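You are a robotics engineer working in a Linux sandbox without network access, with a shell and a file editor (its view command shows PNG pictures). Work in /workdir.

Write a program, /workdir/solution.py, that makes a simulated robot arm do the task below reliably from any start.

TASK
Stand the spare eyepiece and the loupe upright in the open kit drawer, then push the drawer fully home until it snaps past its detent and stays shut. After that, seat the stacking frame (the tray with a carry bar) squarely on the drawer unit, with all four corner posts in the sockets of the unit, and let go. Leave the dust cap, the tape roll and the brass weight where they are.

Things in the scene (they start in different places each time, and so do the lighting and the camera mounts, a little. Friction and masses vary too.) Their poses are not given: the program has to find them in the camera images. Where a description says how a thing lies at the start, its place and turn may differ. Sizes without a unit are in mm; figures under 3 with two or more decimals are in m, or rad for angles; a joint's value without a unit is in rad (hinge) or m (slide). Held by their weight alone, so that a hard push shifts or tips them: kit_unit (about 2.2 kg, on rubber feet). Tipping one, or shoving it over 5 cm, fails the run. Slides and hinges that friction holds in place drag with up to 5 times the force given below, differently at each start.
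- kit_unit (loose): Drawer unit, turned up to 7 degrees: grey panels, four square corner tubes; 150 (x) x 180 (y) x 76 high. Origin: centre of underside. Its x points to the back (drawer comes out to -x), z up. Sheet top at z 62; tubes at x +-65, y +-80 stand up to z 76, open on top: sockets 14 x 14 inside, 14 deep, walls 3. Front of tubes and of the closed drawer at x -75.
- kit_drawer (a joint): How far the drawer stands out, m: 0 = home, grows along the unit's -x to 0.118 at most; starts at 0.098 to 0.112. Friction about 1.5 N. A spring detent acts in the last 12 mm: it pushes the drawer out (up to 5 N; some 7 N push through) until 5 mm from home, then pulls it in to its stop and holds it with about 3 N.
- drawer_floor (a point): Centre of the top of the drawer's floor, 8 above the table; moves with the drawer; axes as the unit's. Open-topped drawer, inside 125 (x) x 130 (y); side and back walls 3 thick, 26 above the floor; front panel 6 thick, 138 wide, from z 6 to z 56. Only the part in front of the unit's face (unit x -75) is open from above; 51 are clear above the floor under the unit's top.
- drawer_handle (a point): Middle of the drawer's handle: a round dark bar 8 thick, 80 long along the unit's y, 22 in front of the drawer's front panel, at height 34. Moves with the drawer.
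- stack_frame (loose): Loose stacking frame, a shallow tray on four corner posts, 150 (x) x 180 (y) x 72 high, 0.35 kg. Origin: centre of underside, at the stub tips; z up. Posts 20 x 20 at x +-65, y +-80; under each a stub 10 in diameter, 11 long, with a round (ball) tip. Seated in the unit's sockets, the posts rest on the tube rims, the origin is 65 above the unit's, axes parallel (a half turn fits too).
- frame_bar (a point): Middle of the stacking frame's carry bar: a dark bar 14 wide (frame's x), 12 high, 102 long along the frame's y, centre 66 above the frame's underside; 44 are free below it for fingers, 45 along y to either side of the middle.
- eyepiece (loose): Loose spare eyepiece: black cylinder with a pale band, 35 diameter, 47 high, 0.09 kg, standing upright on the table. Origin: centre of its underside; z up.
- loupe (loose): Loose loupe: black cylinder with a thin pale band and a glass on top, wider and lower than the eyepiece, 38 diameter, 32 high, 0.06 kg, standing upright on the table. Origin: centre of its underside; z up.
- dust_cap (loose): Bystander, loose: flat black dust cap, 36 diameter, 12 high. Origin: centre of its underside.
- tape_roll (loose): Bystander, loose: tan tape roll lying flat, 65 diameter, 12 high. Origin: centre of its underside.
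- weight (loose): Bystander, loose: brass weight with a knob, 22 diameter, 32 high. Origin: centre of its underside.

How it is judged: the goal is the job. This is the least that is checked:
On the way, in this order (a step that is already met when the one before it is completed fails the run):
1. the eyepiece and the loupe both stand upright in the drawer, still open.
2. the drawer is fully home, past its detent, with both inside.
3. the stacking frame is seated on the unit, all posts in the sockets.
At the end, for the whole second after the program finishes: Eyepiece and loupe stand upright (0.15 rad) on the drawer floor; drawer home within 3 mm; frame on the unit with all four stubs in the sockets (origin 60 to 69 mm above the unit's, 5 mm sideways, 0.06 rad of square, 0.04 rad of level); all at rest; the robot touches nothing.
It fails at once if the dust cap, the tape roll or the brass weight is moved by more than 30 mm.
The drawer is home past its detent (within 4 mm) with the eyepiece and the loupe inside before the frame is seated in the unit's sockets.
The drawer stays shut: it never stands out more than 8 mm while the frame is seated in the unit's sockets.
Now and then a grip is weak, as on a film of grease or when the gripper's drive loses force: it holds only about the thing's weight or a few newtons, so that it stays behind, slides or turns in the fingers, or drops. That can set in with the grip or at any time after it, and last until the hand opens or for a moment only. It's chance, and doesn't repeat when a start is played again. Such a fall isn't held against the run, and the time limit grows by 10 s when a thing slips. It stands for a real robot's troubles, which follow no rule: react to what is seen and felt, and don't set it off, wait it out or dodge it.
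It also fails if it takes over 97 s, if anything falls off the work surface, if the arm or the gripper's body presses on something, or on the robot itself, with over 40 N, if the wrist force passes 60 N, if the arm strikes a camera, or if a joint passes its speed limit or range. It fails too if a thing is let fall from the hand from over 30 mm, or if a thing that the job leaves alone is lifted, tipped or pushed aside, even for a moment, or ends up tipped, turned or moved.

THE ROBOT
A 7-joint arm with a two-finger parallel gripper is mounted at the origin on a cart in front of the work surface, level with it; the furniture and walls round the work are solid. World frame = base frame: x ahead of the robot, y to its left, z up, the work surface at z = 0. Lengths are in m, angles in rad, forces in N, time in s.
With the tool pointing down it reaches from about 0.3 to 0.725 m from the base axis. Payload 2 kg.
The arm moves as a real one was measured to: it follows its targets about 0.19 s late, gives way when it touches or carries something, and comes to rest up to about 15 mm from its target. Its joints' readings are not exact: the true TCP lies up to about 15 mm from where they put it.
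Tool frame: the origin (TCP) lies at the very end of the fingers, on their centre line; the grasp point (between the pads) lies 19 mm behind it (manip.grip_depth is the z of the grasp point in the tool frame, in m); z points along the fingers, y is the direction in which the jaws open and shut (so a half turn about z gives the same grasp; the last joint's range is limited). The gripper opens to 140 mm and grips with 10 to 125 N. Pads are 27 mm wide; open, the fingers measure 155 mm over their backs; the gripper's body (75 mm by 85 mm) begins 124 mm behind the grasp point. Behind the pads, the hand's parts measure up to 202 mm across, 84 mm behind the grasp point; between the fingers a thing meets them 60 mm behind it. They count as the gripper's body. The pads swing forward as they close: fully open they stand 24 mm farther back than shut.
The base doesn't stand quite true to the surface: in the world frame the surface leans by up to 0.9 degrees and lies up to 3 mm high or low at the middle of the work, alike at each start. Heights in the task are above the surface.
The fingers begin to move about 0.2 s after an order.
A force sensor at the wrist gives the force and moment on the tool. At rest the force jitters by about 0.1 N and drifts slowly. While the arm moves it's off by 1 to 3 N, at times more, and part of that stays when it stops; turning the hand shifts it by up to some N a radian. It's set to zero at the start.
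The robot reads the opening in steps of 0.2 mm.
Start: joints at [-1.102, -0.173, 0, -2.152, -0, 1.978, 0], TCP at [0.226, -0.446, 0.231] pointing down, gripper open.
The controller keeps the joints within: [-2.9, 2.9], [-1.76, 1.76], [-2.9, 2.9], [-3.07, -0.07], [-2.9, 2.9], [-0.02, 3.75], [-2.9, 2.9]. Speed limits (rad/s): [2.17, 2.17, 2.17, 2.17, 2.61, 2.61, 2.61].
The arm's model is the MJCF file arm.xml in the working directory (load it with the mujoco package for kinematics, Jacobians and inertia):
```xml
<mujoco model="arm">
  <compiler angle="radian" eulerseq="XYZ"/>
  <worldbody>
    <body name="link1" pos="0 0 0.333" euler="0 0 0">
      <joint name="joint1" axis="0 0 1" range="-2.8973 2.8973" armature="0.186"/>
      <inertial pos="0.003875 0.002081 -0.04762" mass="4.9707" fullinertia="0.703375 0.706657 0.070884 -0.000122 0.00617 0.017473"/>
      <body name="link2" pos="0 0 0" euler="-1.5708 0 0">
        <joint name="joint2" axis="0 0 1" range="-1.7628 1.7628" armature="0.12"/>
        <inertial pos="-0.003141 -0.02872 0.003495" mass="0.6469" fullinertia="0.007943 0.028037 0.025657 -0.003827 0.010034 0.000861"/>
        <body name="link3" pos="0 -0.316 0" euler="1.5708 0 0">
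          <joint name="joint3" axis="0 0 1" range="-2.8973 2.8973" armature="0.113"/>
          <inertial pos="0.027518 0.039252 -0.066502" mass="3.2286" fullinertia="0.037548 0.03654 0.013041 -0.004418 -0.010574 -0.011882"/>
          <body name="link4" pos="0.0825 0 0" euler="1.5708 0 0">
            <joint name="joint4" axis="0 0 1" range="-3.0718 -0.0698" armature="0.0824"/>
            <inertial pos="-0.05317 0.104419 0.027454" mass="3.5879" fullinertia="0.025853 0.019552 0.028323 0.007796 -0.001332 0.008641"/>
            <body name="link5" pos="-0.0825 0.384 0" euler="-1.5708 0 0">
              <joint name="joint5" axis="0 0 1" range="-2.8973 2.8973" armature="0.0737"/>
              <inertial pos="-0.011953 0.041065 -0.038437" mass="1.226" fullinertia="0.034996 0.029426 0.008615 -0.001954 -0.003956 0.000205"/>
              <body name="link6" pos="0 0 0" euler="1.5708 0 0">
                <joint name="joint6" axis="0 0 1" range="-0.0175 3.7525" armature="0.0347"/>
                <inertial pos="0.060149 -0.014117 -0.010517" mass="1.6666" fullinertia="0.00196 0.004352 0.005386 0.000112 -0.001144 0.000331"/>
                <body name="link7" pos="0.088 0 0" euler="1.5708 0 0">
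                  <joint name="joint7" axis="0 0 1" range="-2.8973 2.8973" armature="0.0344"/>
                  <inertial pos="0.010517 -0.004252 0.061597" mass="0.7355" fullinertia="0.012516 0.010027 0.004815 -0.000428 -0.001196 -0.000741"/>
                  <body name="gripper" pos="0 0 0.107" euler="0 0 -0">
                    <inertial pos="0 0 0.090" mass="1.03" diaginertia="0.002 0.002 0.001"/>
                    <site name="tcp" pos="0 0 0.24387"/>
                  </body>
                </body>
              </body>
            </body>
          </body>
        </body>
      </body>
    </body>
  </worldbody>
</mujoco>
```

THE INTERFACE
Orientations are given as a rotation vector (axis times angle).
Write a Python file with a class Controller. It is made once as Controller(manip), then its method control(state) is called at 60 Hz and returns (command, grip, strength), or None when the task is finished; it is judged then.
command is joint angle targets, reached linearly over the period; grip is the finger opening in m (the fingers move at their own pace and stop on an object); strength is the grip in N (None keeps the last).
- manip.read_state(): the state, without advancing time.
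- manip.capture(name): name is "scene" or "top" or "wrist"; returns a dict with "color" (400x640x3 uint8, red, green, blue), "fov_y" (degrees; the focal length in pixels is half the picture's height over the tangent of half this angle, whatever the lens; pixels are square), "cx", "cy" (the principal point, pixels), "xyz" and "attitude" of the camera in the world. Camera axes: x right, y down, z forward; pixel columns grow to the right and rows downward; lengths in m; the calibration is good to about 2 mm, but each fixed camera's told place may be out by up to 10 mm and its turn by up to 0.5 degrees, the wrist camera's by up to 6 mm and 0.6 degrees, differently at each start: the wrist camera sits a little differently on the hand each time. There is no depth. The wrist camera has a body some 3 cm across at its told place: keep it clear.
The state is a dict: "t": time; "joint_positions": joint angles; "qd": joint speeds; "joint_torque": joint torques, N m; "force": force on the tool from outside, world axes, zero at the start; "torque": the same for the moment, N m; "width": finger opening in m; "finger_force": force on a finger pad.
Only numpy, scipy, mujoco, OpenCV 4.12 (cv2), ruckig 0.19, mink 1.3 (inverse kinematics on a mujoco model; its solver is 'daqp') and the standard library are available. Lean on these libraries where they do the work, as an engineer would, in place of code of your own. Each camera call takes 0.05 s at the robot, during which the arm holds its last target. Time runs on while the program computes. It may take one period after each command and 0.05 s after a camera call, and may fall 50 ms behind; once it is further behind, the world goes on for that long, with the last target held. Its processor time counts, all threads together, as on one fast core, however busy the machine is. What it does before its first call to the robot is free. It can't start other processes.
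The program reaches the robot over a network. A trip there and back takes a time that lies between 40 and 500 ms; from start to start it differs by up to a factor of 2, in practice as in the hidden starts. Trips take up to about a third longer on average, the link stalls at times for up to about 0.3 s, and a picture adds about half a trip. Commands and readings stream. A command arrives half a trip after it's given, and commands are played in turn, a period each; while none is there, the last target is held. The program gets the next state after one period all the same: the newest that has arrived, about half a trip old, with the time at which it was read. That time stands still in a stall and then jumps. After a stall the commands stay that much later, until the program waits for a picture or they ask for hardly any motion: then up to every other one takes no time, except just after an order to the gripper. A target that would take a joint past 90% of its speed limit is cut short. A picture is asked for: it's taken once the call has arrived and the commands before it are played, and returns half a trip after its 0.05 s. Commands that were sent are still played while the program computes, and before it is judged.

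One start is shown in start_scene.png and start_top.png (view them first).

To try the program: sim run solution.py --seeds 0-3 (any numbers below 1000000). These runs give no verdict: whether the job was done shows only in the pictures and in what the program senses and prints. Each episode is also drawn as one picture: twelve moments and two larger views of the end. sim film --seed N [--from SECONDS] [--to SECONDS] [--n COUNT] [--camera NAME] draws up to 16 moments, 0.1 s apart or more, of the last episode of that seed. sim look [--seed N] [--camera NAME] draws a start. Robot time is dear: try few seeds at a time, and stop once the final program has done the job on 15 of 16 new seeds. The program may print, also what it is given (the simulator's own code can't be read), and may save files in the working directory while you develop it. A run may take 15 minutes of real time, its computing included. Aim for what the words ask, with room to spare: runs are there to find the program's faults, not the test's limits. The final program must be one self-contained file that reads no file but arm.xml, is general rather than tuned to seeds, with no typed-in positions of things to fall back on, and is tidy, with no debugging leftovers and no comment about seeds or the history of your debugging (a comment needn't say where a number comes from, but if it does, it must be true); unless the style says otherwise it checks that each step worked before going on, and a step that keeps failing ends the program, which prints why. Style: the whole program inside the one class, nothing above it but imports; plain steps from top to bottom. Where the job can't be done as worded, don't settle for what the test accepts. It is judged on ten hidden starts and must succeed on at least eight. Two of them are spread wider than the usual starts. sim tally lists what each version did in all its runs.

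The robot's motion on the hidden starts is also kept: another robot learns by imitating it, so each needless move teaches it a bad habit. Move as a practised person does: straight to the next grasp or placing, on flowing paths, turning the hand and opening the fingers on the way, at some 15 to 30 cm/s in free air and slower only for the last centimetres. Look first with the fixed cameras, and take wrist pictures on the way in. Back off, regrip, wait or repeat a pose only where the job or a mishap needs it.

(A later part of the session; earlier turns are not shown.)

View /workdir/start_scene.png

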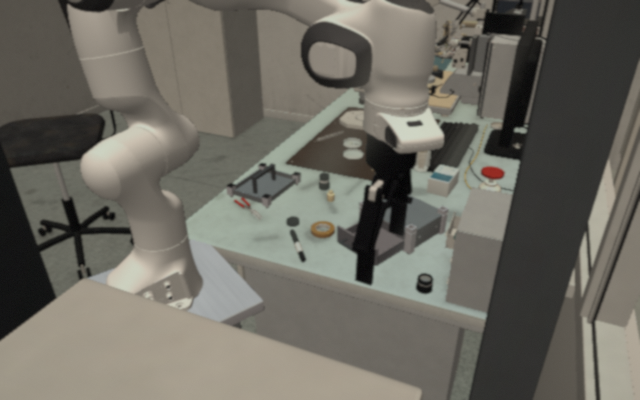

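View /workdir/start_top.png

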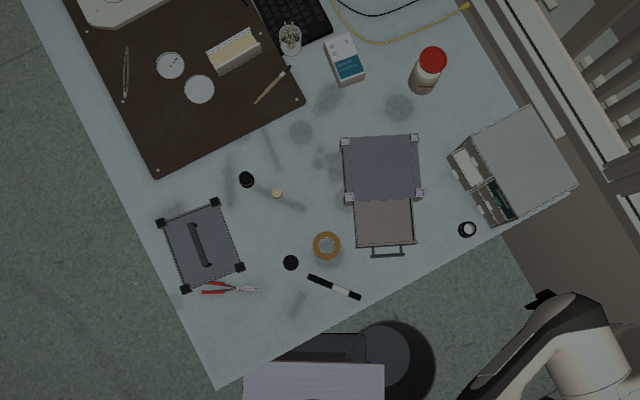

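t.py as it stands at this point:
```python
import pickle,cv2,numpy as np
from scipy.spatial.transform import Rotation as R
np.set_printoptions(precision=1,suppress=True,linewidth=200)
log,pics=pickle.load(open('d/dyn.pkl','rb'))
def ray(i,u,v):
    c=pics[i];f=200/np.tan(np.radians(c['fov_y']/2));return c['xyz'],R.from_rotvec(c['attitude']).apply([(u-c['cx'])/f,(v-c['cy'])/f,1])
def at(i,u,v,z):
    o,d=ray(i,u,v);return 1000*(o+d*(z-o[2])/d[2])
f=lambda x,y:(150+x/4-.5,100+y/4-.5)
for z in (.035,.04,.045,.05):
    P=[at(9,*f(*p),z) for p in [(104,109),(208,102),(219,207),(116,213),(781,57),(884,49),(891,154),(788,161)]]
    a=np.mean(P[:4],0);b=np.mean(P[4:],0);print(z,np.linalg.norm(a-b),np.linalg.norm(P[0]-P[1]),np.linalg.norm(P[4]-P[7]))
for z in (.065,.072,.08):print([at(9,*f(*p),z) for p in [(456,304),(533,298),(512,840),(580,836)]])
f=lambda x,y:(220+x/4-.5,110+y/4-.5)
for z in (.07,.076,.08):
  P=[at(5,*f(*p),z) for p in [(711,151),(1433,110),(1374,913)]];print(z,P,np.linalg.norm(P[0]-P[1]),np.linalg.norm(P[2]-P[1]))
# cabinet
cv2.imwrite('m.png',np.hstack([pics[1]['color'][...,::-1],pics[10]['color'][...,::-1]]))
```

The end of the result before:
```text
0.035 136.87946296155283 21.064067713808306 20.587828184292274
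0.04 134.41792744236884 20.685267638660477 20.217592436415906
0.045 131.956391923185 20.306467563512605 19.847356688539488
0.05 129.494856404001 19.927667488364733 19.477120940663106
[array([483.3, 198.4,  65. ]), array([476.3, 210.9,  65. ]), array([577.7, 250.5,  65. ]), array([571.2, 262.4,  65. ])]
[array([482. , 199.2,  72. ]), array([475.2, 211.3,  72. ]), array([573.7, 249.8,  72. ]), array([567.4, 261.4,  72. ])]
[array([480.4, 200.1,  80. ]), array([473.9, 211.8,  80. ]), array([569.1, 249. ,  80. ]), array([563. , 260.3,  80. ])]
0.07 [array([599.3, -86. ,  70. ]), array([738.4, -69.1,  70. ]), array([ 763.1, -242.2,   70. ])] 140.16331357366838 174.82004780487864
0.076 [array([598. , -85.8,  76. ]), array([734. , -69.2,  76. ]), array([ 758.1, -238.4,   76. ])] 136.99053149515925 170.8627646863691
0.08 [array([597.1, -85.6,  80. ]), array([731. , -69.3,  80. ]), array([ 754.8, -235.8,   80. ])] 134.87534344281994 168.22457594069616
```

```bash
cd /workdir; cat > ba.py <<'E'
import pickle,cv2,numpy as np
from scipy.spatial.transform import Rotation as R
np.set_printoptions(precision=2,suppress=True,linewidth=200)
log,pics=pickle.load(open('d/dyn.pkl','rb'))
# straightness of long edges
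def line(i,a,b):
    g=cv2.cvtColor(pics[i]['color'],cv2.COLOR_RGB2GRAY).astype(np.float32);g=cv2.GaussianBlur(g,(0,0),.8)
    a=np.array(a,float);b=np.array(b,float);t=(b-a)/np.linalg.norm(b-a);n=np.array([-t[1],t[0]])
    s=np.linspace(0,1,120);o=np.arange(-6,6.01,.25)
    P=(a+s[:,None]*(b-a))[:,None]+o[:,None]*n
    v=cv2.remap(g,P.astype(np.float32),None,cv2.INTER_LINEAR);d=np.abs(np.gradient(v,axis=1))**3
    e=(d*o).sum(1)/d.sum(1);c=np.polyfit(s,e,2);print(i,c,'sag',c[0]/4,np.std(e-np.polyval(c,s)))
line(8,(478,5),(485,235));line(9,(503,5),(510,250));line(1,(465,5),(465,230));line(3,(432,5),(518,190))
def at(i,u,v,z):
    c=pics[i];f=200/np.tan(np.radians(c['fov_y']/2));o,d=c['xyz'],R.from_rotvec(c['attitude']).apply([(u-c['cx'])/f,(v-c['cy'])/f,1])
    return 1000*(o+d*(z-o[2])/d[2])
for i,a,b in((6,(251.5,141),(398,137)),(7,(240,143),(413,139))):
  for z in(.076,.085):print(i,at(i,*a,z),np.linalg.norm(at(i,*a,z)-at(i,*b,z)))
E
python ba.py
```

```text
8 [0.39 0.34 1.59] sag 0.098631887455157 0.24273108706329657
9 [0.03 3.33 0.8 ] sag 0.008051369167284847 0.24084191138567554
1 [-0.49  1.46 -0.37] sag -0.12198139859180927 0.05742347572608532
3 [ 0.05 -2.89  2.29] sag 0.013061966656278635 0.08933579963624794
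6 [595.28 -89.66  76.  ] 134.13215630983012
6 [597.12 -89.1   85.  ] 130.28211158626274
7 [594.12 -88.73  76.  ] 134.1462679982353
7 [596.48 -88.14  85.  ] 129.59506208555393
```

```bash
cd /workdir; cat > vis.py <<'E'
import cv2
import numpy as np
from types import SimpleNamespace
from scipy.spatial.transform import Rotation


class V:
    OPTICS = {
        "eyepiece": [(0, .0175), (.018, .0175), (.047, .0155)],
        "loupe": [(0, .019), (.018, .019), (.032, .0175)],
        "dust cap": [(0, .018), (.012, .018)]}
    D = dict(post=.043, rim=.030, rx=.0665, ry=.0815, front=-.075, back=.075, side=.088)

    @staticmethod
    def view(shot):
        grey = cv2.cvtColor(shot["color"], cv2.COLOR_RGB2GRAY).astype(np.float32)
        grey = cv2.GaussianBlur(grey / np.percentile(grey, 85), (0, 0), 0.6)
        return SimpleNamespace(
            grey=grey, xyz=np.array(shot["xyz"]), rot=Rotation.from_rotvec(shot["attitude"]).as_matrix(),
            focal=grey.shape[0] / 2 / np.tan(np.radians(shot["fov_y"] / 2)),
            centre=np.array([shot["cx"], shot["cy"]]), clear=np.ones_like(grey))

    @staticmethod
    def project(view, points):
        local = (points - view.xyz) @ view.rot
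        return view.centre + view.focal * local[..., :2] / local[..., 2:]

    @staticmethod
    def back_project(view, pixel, height):
        ray = view.rot @ np.r_[(pixel - view.centre) / view.focal, 1]
        return view.xyz + ray * (height - view.xyz[2]) / ray[2]

    @staticmethod
    def sample(image, pixels):
        return cv2.remap(image, pixels.astype(np.float32), None, cv2.INTER_LINEAR)

    @staticmethod
    def turn(pose):
        return Rotation.from_euler("xyz", pose[3:6]).as_matrix()

    def place(self, pose, points, slides=0):
        return (points - np.outer(slides, [pose[6], 0, 0])) @ self.turn(pose).T + pose[:3]

    @staticmethod
    def rectangle(x, y, half_x, half_y, z, shade, slides=0):
        c = [(x + i * half_x, y + j * half_y, z) for i, j in ((1, -1), (1, 1), (-1, 1), (-1, -1))]
        return [(*c[k - 1], *c[k], shade, slides) for k in range(4)]

    def edges(self, name, view, pose):
        D = self.D
        corners = [(i * .065, j * .08) for i in (-1, 1) for j in (-1, 1)]
        if name == "unit":
            rows = [(D['front'], .068, .062, D['front'], -.068, .062, 0, 0), (D['back'], -.068, .062, D['back'], .068, .062, 1, 0),
                    (.053, D['side'], .062, -.053, D['side'], .062, 1, 0), (-.053, -D['side'], .062, .053, -D['side'], .062, 1, 0)]
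            for x, y in corners:
                rows += self.rectangle(x, y, .01, .01, .076, -1) + self.rectangle(x, y, .007, .007, .076, 1)
            rows += self.rectangle(-.072, 0, .003, .069, .056, 0, 1)
            rows += self.rectangle(-.097, 0, .004, .04, .034, 1, 1)
            if pose[6] > .05:
                rows += [(.015, .068, .034, -.065, .068, .034, 0, 1), (-.065, -.068, .034, .015, -.068, .034, 0, 1)]
        elif name == "frame":
            rows = self.rectangle(0, 0, .007, .051, .072, 1)
            for x, y in corners:
                rows += self.rectangle(x, y, .01, .01, D['post'], 1)
            for s in (-1, 1):
                rows += [(s * D['rx'], -s * .068, D['rim'], s * D['rx'], s * .068, D['rim'], 0, 0),
                         (s * .053, s * D['ry'], D['rim'], -s * .053, s * D['ry'], D['rim'], 0, 0)]
        elif name == "pads":
            rows = []
            for s in (-1, 1):
                box = np.array([(x, s * (pose[6] / 2 + y), z) for x in (-.0135, .0135) for y in (0, .0075) for z in (0, .045)])
                rows += [r for r in self.outline(view, pose, box) if min(r[2], r[5]) == 0]
        else:
            a = np.linspace(0, 2 * np.pi, 24, endpoint=False)
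            rows = self.outline(view, pose, np.vstack([np.c_[r * np.cos(a), r * np.sin(a), z + 0 * a] for z, r in self.OPTICS[name]]))
        rows = np.array(rows)
        spans = rows[:, 3:6] - rows[:, :3]
        length = np.linalg.norm(spans, axis=1)
        step = np.maximum(2.5 * np.linalg.norm(view.xyz - pose[:3]) / view.focal, length / 25)
        count = np.ceil(length / step).astype(int)
        k = np.repeat(np.arange(len(rows)), count)
        along = np.hstack([(np.arange(n) + .5) / n for n in count])
        return rows[k, :3] + along[:, None] * spans[k], spans[k] / length[k, None], rows[k, 6], rows[k, 7]

    def outline(self, view, pose, points):
        hull = cv2.convexHull(self.project(view, self.place(pose, points)).astype(np.float32), clockwise=True, returnPoints=False).ravel()
        return [(*points[hull[k - 1]], *points[hull[k]], 1, 0) for k in range(len(hull))]

    def trace(self, view, name, pose):
        points, tangents, shade, slides = self.edges(name, view, pose)
        pixels = self.project(view, self.place(pose, points, slides))
        along = self.project(view, self.place(pose, points + 1e-4 * tangents, slides)) - pixels
        normals = along[:, ::-1] * [-1, 1] / np.linalg.norm(along, axis=1, keepdims=True)
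        seen = self.sample(view.clear, pixels[None])[0] > .99
        return points[seen], slides[seen], shade[seen], pixels[seen], normals[seen]

    def fit(self, view, name, pose, spread, reaches=(5, 3, 2, 1.5), prior=None):
        pose, spread = np.array(pose, float), np.array(spread, float)
        prior = pose.copy() if prior is None else prior
        free = np.flatnonzero(spread)
        for reach in reaches:
            points, slides, shade, pixels, normals = self.trace(view, name, pose)
            if len(points) < 10:
                return pose, 0.
            offsets = np.arange(-reach - .5, reach + .51, .25)
            profile = self.sample(view.grey, pixels[:, None] + offsets[:, None] * normals[:, None])
            slope, offsets = profile[:, 4:] - profile[:, :-4], offsets[2:-2]
            slope = np.where(shade[:, None] == 0, abs(slope), slope * shade[:, None])
            peaks = (slope >= np.roll(slope, 1, 1)) & (slope >= np.roll(slope, -1, 1))
            peaks[:, [0, -1]] = False
            merit = peaks * slope.clip(0) / (abs(slope) + .04) * np.exp(-.5 * (offsets / reach) ** 2)
            best = merit.argmax(1)
            near = np.exp(-.5 * ((offsets - offsets[best, None]) / .6) ** 2) * slope.clip(1e-6) ** 2
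            found, weight = near @ offsets / near.sum(1), merit.max(1)
            jacobian = np.stack([((self.project(view, self.place(pose + 1e-5 * np.eye(7)[i], points, slides)) - pixels) * normals).sum(1) / 1e-5 for i in free], 1)
            step = np.zeros(len(free))
            for scale in (reach, reach / 2, reach / 3):
                w = weight / (1 + ((found - jacobian @ step) / scale) ** 2) ** 2
                step = np.linalg.solve(jacobian.T * w @ jacobian + np.diag(spread[free] ** -2),
                                       jacobian.T * w @ found + (prior - pose)[free] / spread[free] ** 2)
            pose[free] += step
        return pose, float(np.mean(weight * np.exp(-.5 * ((found - jacobian @ step) / .6) ** 2)))

    def search(self, view, name, guess, radius, yaws, count):
        gx, gy = (cv2.Sobel(view.grey, cv2.CV_32F, *d, scale=1 / 8) * view.clear for d in ((1, 0), (0, 1)))
        size = np.hypot(gx, gy) + 1e-6
        gx, gy, strength = gx / size, gy / size, size / (size + .04)
        field = cv2.GaussianBlur(np.dstack([gx, gy, gx * gx - gy * gy, 2 * gx * gy]) * strength[..., None], (0, 0), 1.2)
        anchor = guess[:3] + [0, 0, .04]
        middle = self.project(view, anchor)
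        r = int(radius * view.focal / np.linalg.norm(anchor - view.xyz))
        hits = []
        for yaw in yaws:
            pose = np.r_[guess[:5], guess[5] + yaw, guess[6]]
            _, _, shade, pixels, normals = self.trace(view, name, pose)
            if len(pixels) < 10:
                continue
            cells = pixels.round().astype(int)
            low, high = cells.min(0), cells.max(0) + 1
            nx, ny = normals.T
            template = np.zeros((*(high - low)[::-1], 4), np.float32)
            template[tuple((cells - low).T[::-1])] = np.c_[shade * nx, shade * ny, (shade == 0) * (nx * nx - ny * ny), (shade == 0) * 2 * nx * ny]
            window = cv2.warpAffine(field, np.c_[np.eye(2), r - low], tuple(high - low + 2 * r))
            score = cv2.matchTemplate(window, template, cv2.TM_CCORR) / len(cells)
            v, u = np.nonzero(score == cv2.dilate(score, np.ones((5, 5))))
            for k in np.argsort(-score[v, u])[:count]:
                xy = self.back_project(view, middle + [u[k] - r, v[k] - r], anchor[2])[:2]
                hits.append((score[v[k], u[k]], np.r_[xy, pose[2:]]))
        return [pose for _, pose in sorted(hits, key=lambda hit: -hit[0])[:count]]

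    def locate(self, view, name, guess, radius, yaws, spread, count=4):
        fits = [self.fit(view, name, pose, spread) for pose in self.search(view, name, np.array(guess, float), radius, yaws, count)]
        return max(fits, key=lambda fit: fit[1], default=(guess, 0.))

    def mask_hand(self, view, tcp, rot, width):
        for s in (-1, 1):
            y = width / 2
            pad = [(x, s * (y + dy), z) for x in (-.0145, .0145) for dy in (-.001, .009) for z in (.001, -.07)]
            links = [(x, s * yy, z) for x in (-.02, .02) for yy, z in ((y - .002, -.07), (y + .04, -.08), (0, -.16), (.075, -.16))]
            for part in (pad, links):
                pixels = self.project(view, tcp + (np.array(part) - [0, 0, .024 * (width / .14) ** 2.5]) @ rot.T)
                cv2.fillConvexPoly(view.clear, cv2.convexHull(pixels.astype(np.int32)), 0)
E
cat > dv.py <<'E'
import pickle,cv2,numpy as np,time
from scipy.spatial.transform import Rotation as R
np.set_printoptions(precision=4,suppress=True,linewidth=200)
def draw(V,view,items,f=2,box=None):
    im=cv2.cvtColor(np.clip(view.grey*200*(.75+.25*view.clear),0,255).astype(np.uint8),cv2.COLOR_GRAY2BGR)
    im=cv2.resize(im,None,fx=f,fy=f,interpolation=cv2.INTER_LINEAR)
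    for n,p in items:
        _,_,sh,px,nr=V.trace(view,n,np.array(p,float))
        for q,s in zip(px,sh): cv2.circle(im,tuple(np.round(((q+.5)*f-.5)*8).astype(int)),7,{1:(0,0,255),0:(0,200,0),-1:(255,0,0)}[int(s)],-1,cv2.LINE_AA,3)
    if box: im=im[box[1]*f:box[3]*f,box[0]*f:box[2]*f]
    return im
E
cat > t.py <<'E'
from dv import *
from vis import V
import mujoco
V=V();log,pics=pickle.load(open('d/dyn.pkl','rb'))
m=mujoco.MjModel.from_xml_path('arm.xml');d=mujoco.MjData(m)
top=V.view(pics[0]);t=time.process_time()
S=[.02,.02,0,0,0,.1,0]
u,s=V.locate(top,'unit',[.55,0,0,0,0,0,.105],.35,np.arange(-.16,.17,.04),S[:6]+[.01]);print(u,s,time.process_time()-t)
fr,s=V.locate(top,'frame',[.55,0,0,0,0,0,0],.45,np.arange(0,np.pi,.07),S);print(fr,s,time.process_time()-t)
cs=V.search(top,'dust cap',np.array([.55,0,0,0,0,0,0]),.45,[0],8)
for c in cs:print(c[:2],[round(V.fit(top,n,c,[.02,.02,0,0,0,0,0])[1],3) for n in V.OPTICS])
print(time.process_time()-t)
ims=[draw(V,top,[('unit',u),('frame',fr)],4,(160,70,480,270))]
S=[.02,.02,.015,.02,.02,.1,0]
for i,n,g in((5,'unit',u),(6,'unit',u),(7,'unit',u),(8,'frame',fr),(9,'frame',fr),(2,'loupe',[.377,-.175,0,0,0,0,0]),(3,'eyepiece',[.555,.043,0,0,0,0,0])):
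    v=V.view(pics[i]);d.qpos[:]=pics[i]['st']['joint_positions'];mujoco.mj_forward(m,d)
    V.mask_hand(v,d.site_xpos[0],d.site_xmat[0].reshape(3,3),pics[i]['st']['width']);t=time.process_time()
    p,s=V.locate(v,n,g,.04,[-.03,0,.03] if i>3 else [0],S[:6]+[.005*(n=='unit')] if i>3 else [.02,.02,.015,0,0,0,0]);print(i,n,p,s,time.process_time()-t)
    if i in(5,7,9):ims.append(draw(V,v,[(n,p)],4,{5:(240,100,620,360),7:(90,110,470,370),9:(100,90,480,350)}[i]))
cv2.imwrite('m.png',np.vstack(ims[1:3]));cv2.imwrite('m2.png',np.vstack([ims[0],ims[3][:,:1280]]))
E
python t.py
```

View /workdir/m.png

View /workdir/m2.png

```text
[ 0.657  -0.1336  0.      0.      0.      0.1054  0.1019] 0.5111317570149965 0.20040258399999988
[0.4981 0.2426 0.     0.     0.     2.0672 0.    ] 0.5801245149590999 1.4675035019999998
[0.56   0.0412] [0.786, 0.452, 0.741]
[0.3905 0.0644] [0.861, 0.574, 0.841]
[ 0.3814 -0.1764] [0.744, 0.804, 0.651]
[ 0.7946 -0.232 ] [0.274, 0.264, 0.375]
[ 0.7716 -0.4613] [0.209, 0.253, 0.378]
[0.9296 0.0092] [0.356, 0.333, 0.337]
[0.1692 0.0521] [0.165, 0.257, 0.255]
[ 0.8046 -0.2066] [0.233, 0.222, 0.371]
1.5557174249999999
5 unit [ 0.6816 -0.1624 -0.0002 -0.0259 -0.0083  0.1245  0.1001] 0.2384731307851152 0.06971090600000007
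6 unit [ 0.6675 -0.163  -0.002  -0.015   0.0119  0.1171  0.1049] 0.4334763628908592 0.0647542849999998
7 unit [ 0.6683 -0.1628  0.0006 -0.0304 -0.0031  0.123   0.1061] 0.40481810817448094 0.06822128400000027
8 frame [ 0.5245  0.2294  0.0067 -0.0153  0.0149  2.0815  0.    ] 0.5506623163024187 0.05865221200000015
9 frame [ 0.5233  0.2301  0.0068 -0.0199  0.0181  2.0826  0.    ] 0.5087231003031405 0.06019328299999982
2 loupe [ 0.3897 -0.2059  0.0053  0.      0.      0.      0.    ] 0.8180047791664867 0.027552231000000038
3 eyepiece [ 0.5753  0.019  -0.0019  0.      0.      0.      0.    ] 0.6943622042593092 0.024697320000000023
```

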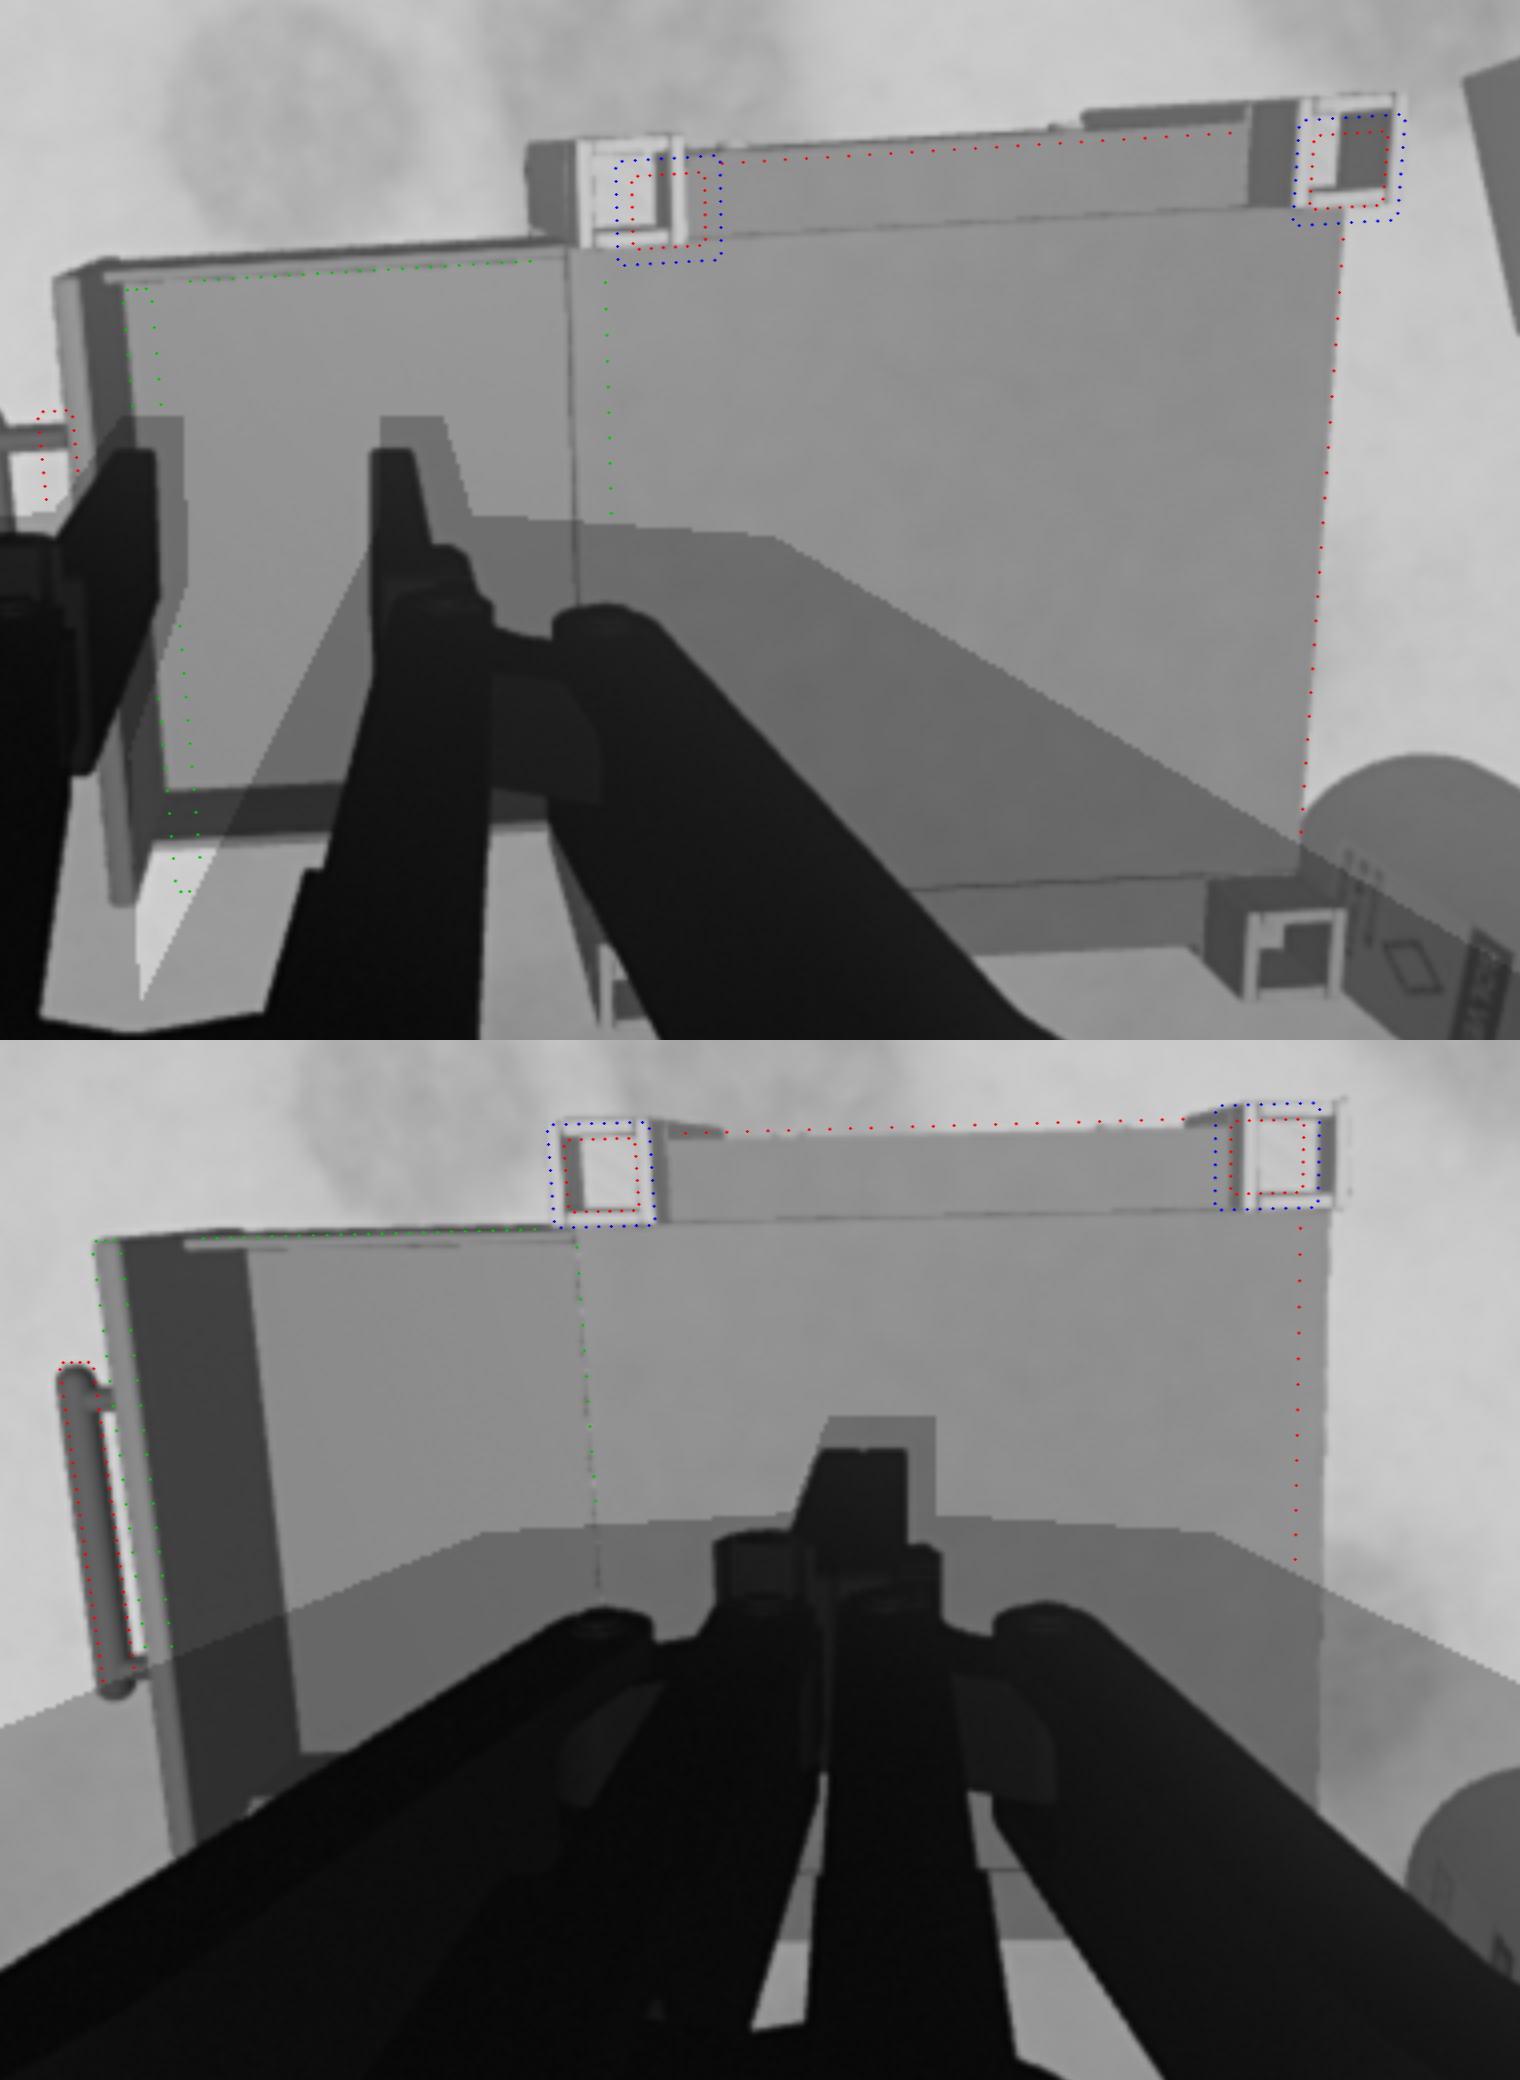

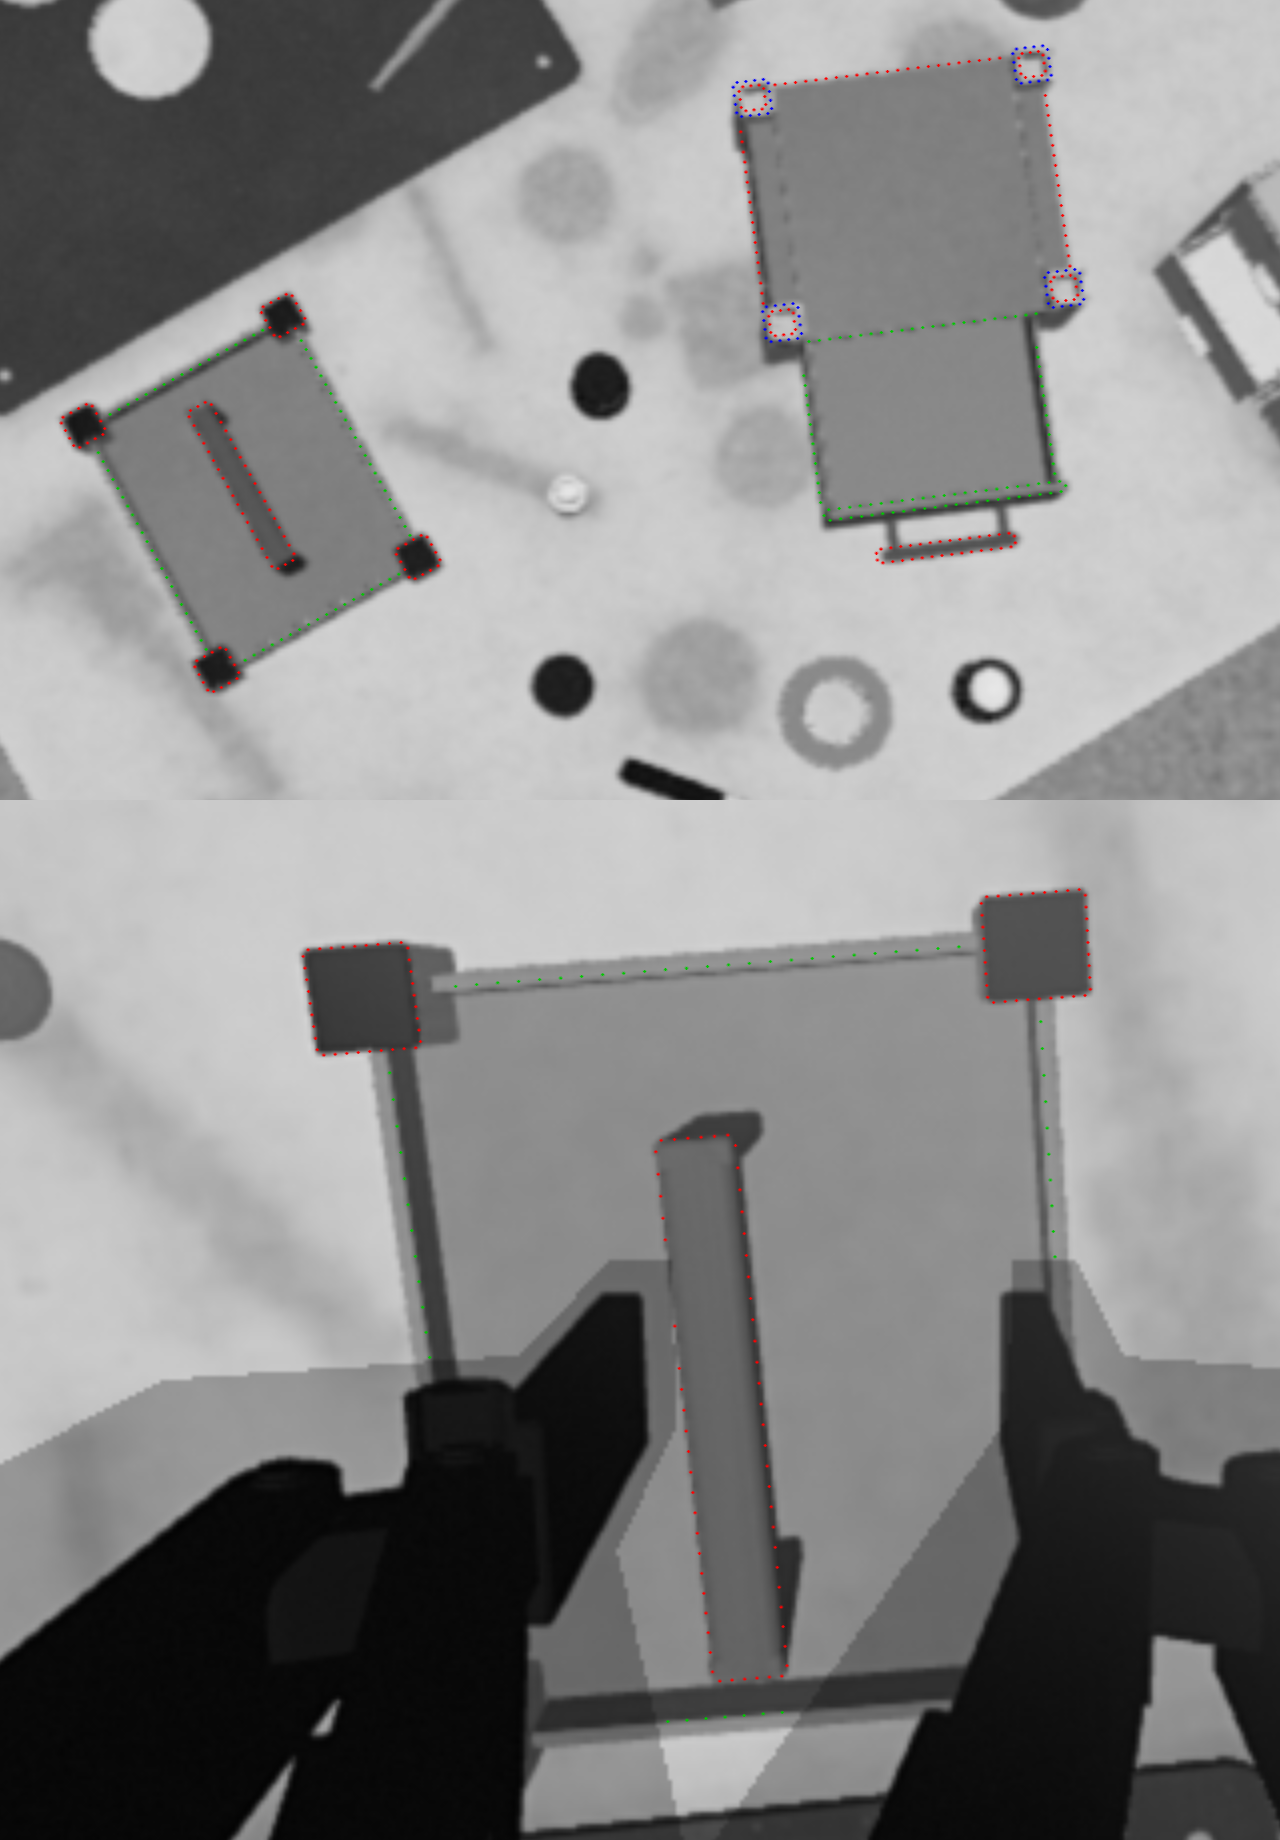

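```bash
cd /workdir; python - <<'E'
s=open('vis.py').read()
s=s.replace("def search(self, view, name, guess, radius, yaws, count):","def search(self, view, name, guess, radius, yaws, count, heights=(0,)):")
s=s.replace("""        anchor = guess[:3] + [0, 0, .04]
        middle = self.project(view, anchor)
        r = int(radius * view.focal / np.linalg.norm(anchor - view.xyz))
""","""        r = int(radius * view.focal / np.linalg.norm(guess[:3] - view.xyz))
""")
s=s.replace("""        for yaw in yaws:
            pose = np.r_[guess[:5], guess[5] + yaw, guess[6]]
""","""        for yaw, height in [(a,b) for a in yaws for b in heights]:
            pose = guess + [0, 0, height, 0, 0, yaw, 0]
""")
s=s.replace("""                xy = self.back_project(view, middle + [u[k] - r, v[k] - r], anchor[2])[:2]
                hits.append((score[v[k], u[k]], np.r_[xy, pose[2:]]))""","""                shift = self.back_project(view, middle + [u[k] - r, v[k] - r], level) - self.back_project(view, middle, level)
                hits.append((score[v[k], u[k]], pose + np.r_[shift, 0, 0, 0, 0]))""")
s=s.replace("_, _, shade, pixels, normals = self.trace(view, name, pose)","points, _, shade, pixels, normals = self.trace(view, name, pose)")
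s=s.replace("            cells = pixels.round()","            middle, level = pixels.mean(0), pose[2] + points[:, 2].mean()\n            cells = pixels.round()")
s=s.replace("spread, count=4):","spread, count=4, heights=(0,)):").replace("radius, yaws, count)]","radius, yaws, count, heights)]")
s=s.replace("for x in (-.02, .02) for yy, z in ((y - .002, -.07), (y + .04, -.08), (0, -.16), (.075, -.16))","for x in (-.017, .02) for yy, z in ((y, -.068), (y + .038, -.08), (.01, -.16), (.06, -.15))")
open('vis.py','w').write(s)
E
cat > t.py <<'E'
from dv import *
from vis import V
import mujoco,glob
cv2.setNumThreads(1)
V=V();log,pics=pickle.load(open('d/dyn.pkl','rb'))
m=mujoco.MjModel.from_xml_path('arm.xml');d=mujoco.MjData(m)
def hand(st):
    d.qpos[:]=st['joint_positions'];mujoco.mj_forward(m,d);return d.site_xpos[0].copy(),d.site_xmat[0].reshape(3,3).copy()
F=np.diag([1,-1,-1.])
def pads(pic,st):
    v=V.view(pic);p,Rm=hand(st);Rm=Rm@F;v.xyz=Rm.T@(v.xyz-p);v.rot=Rm.T@v.rot
    r,s=V.locate(v,'pads',[0,0,0,0,0,0,st['width']],.012,[0],[.01,.01,.02,0,0,.02,0],heights=(-.005,0,.005,.01,.015,.02,.025,.03));return r,s,v
for i in range(1,10):
    r,s,v=pads(pics[i],pics[i]['st']);print(r,s)
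    if i==1: im=draw(V,v,[('pads',r)],4,(140,190,460,300))
for f in sorted(glob.glob('d/p*.pkl')):
    o=pickle.load(open(f,'rb'));print(pads(o['wrist'],o['st'])[:2])
u=[ 0.657,-0.1336,0,0,0,0.1054,0.1019];fr=[0.4981,0.2426,0,0,0,2.0672,0]
S=[.02,.02,.015,.02,.02,.1,0];ims=[]
for i,n,g in((2,'unit',u),(5,'unit',u),(6,'unit',u),(7,'unit',u),(8,'frame',fr),(9,'frame',fr)):
    v=V.view(pics[i]);V.mask_hand(v,*hand(pics[i]['st']),pics[i]['st']['width']);t=time.process_time()
    p,s=V.locate(v,n,g,.05,[-.02,0,.02],S[:6]+[.005*(n=='unit')],heights=np.arange(-.012,.02,.006));print(i,n,p,s,time.process_time()-t)
    if i in(5,7,9):ims.append(draw(V,v,[(n,p)],4,{5:(240,100,620,360),7:(90,110,470,370),9:(100,90,480,350)}[i]))
cv2.imwrite('m.png',np.vstack(ims[:2]));cv2.imwrite('m2.png',im)
E
python t.py
```

View /workdir/m.png

```text
[ 0.0037 -0.0034  0.0246  0.      0.      0.003   0.1399] 0.5529709363260447
[ 0.0032 -0.0035  0.0053  0.      0.     -0.0017  0.07  ] 0.5769091185941742
[ 0.0038 -0.0033  0.0053  0.      0.      0.0109  0.07  ] 0.6598324568060896
[ 0.0038 -0.0034  0.005   0.      0.      0.0137  0.07  ] 0.5966485070174014
[ 0.0037 -0.0034  0.0003  0.      0.     -0.001   0.036 ] 0.7153243487185154
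[ 0.0044 -0.0035 -0.0028  0.      0.     -0.001   0.    ] 0.3043119007416866
[ 0.0044 -0.0035 -0.0031  0.      0.      0.0005  0.    ] 0.30458352301107466
[ 0.0037 -0.0034  0.0037  0.      0.      0.0087  0.0599] 0.6579899424324649
[ 0.0035 -0.0034  0.0039  0.      0.      0.0072  0.0599] 0.6346531374053851
(array([ 0.0037, -0.0034,  0.0246,  0.    ,  0.    ,  0.003 ,  0.1399]), 0.5531296025335294)
(array([ 0.0048,  0.002 ,  0.0229,  0.    ,  0.    , -0.0164,  0.1399]), 0.5686667044266378)
(array([ 0.0039,  0.0021,  0.0258,  0.    ,  0.    , -0.0021,  0.1399]), 0.5514099735603498)
2 unit [ 0.6684 -0.157   0.0142 -0.0282 -0.0065  0.1247  0.1019] 0.6075985205048542 0.2673840329999999
5 unit [ 0.6721 -0.1596  0.0125 -0.0321 -0.0151  0.1216  0.1035] 0.5182382724422812 0.32571952599999987
6 unit [ 0.6708 -0.1619  0.0112 -0.0156  0.0044  0.1169  0.1016] 0.5168674976925897 0.23756609199999978
7 unit [ 0.6708 -0.1612  0.0114 -0.0121 -0.0105  0.1122  0.1022] 0.3973400489480963 0.272956835
8 frame [ 0.5245  0.2294  0.0067 -0.0145  0.0142  2.0816  0.    ] 0.5663077799760017 0.20008507700000022
9 frame [ 0.5232  0.2302  0.0071 -0.0198  0.0168  2.0827  0.    ] 0.5312989545329462 0.24470296400000002
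```

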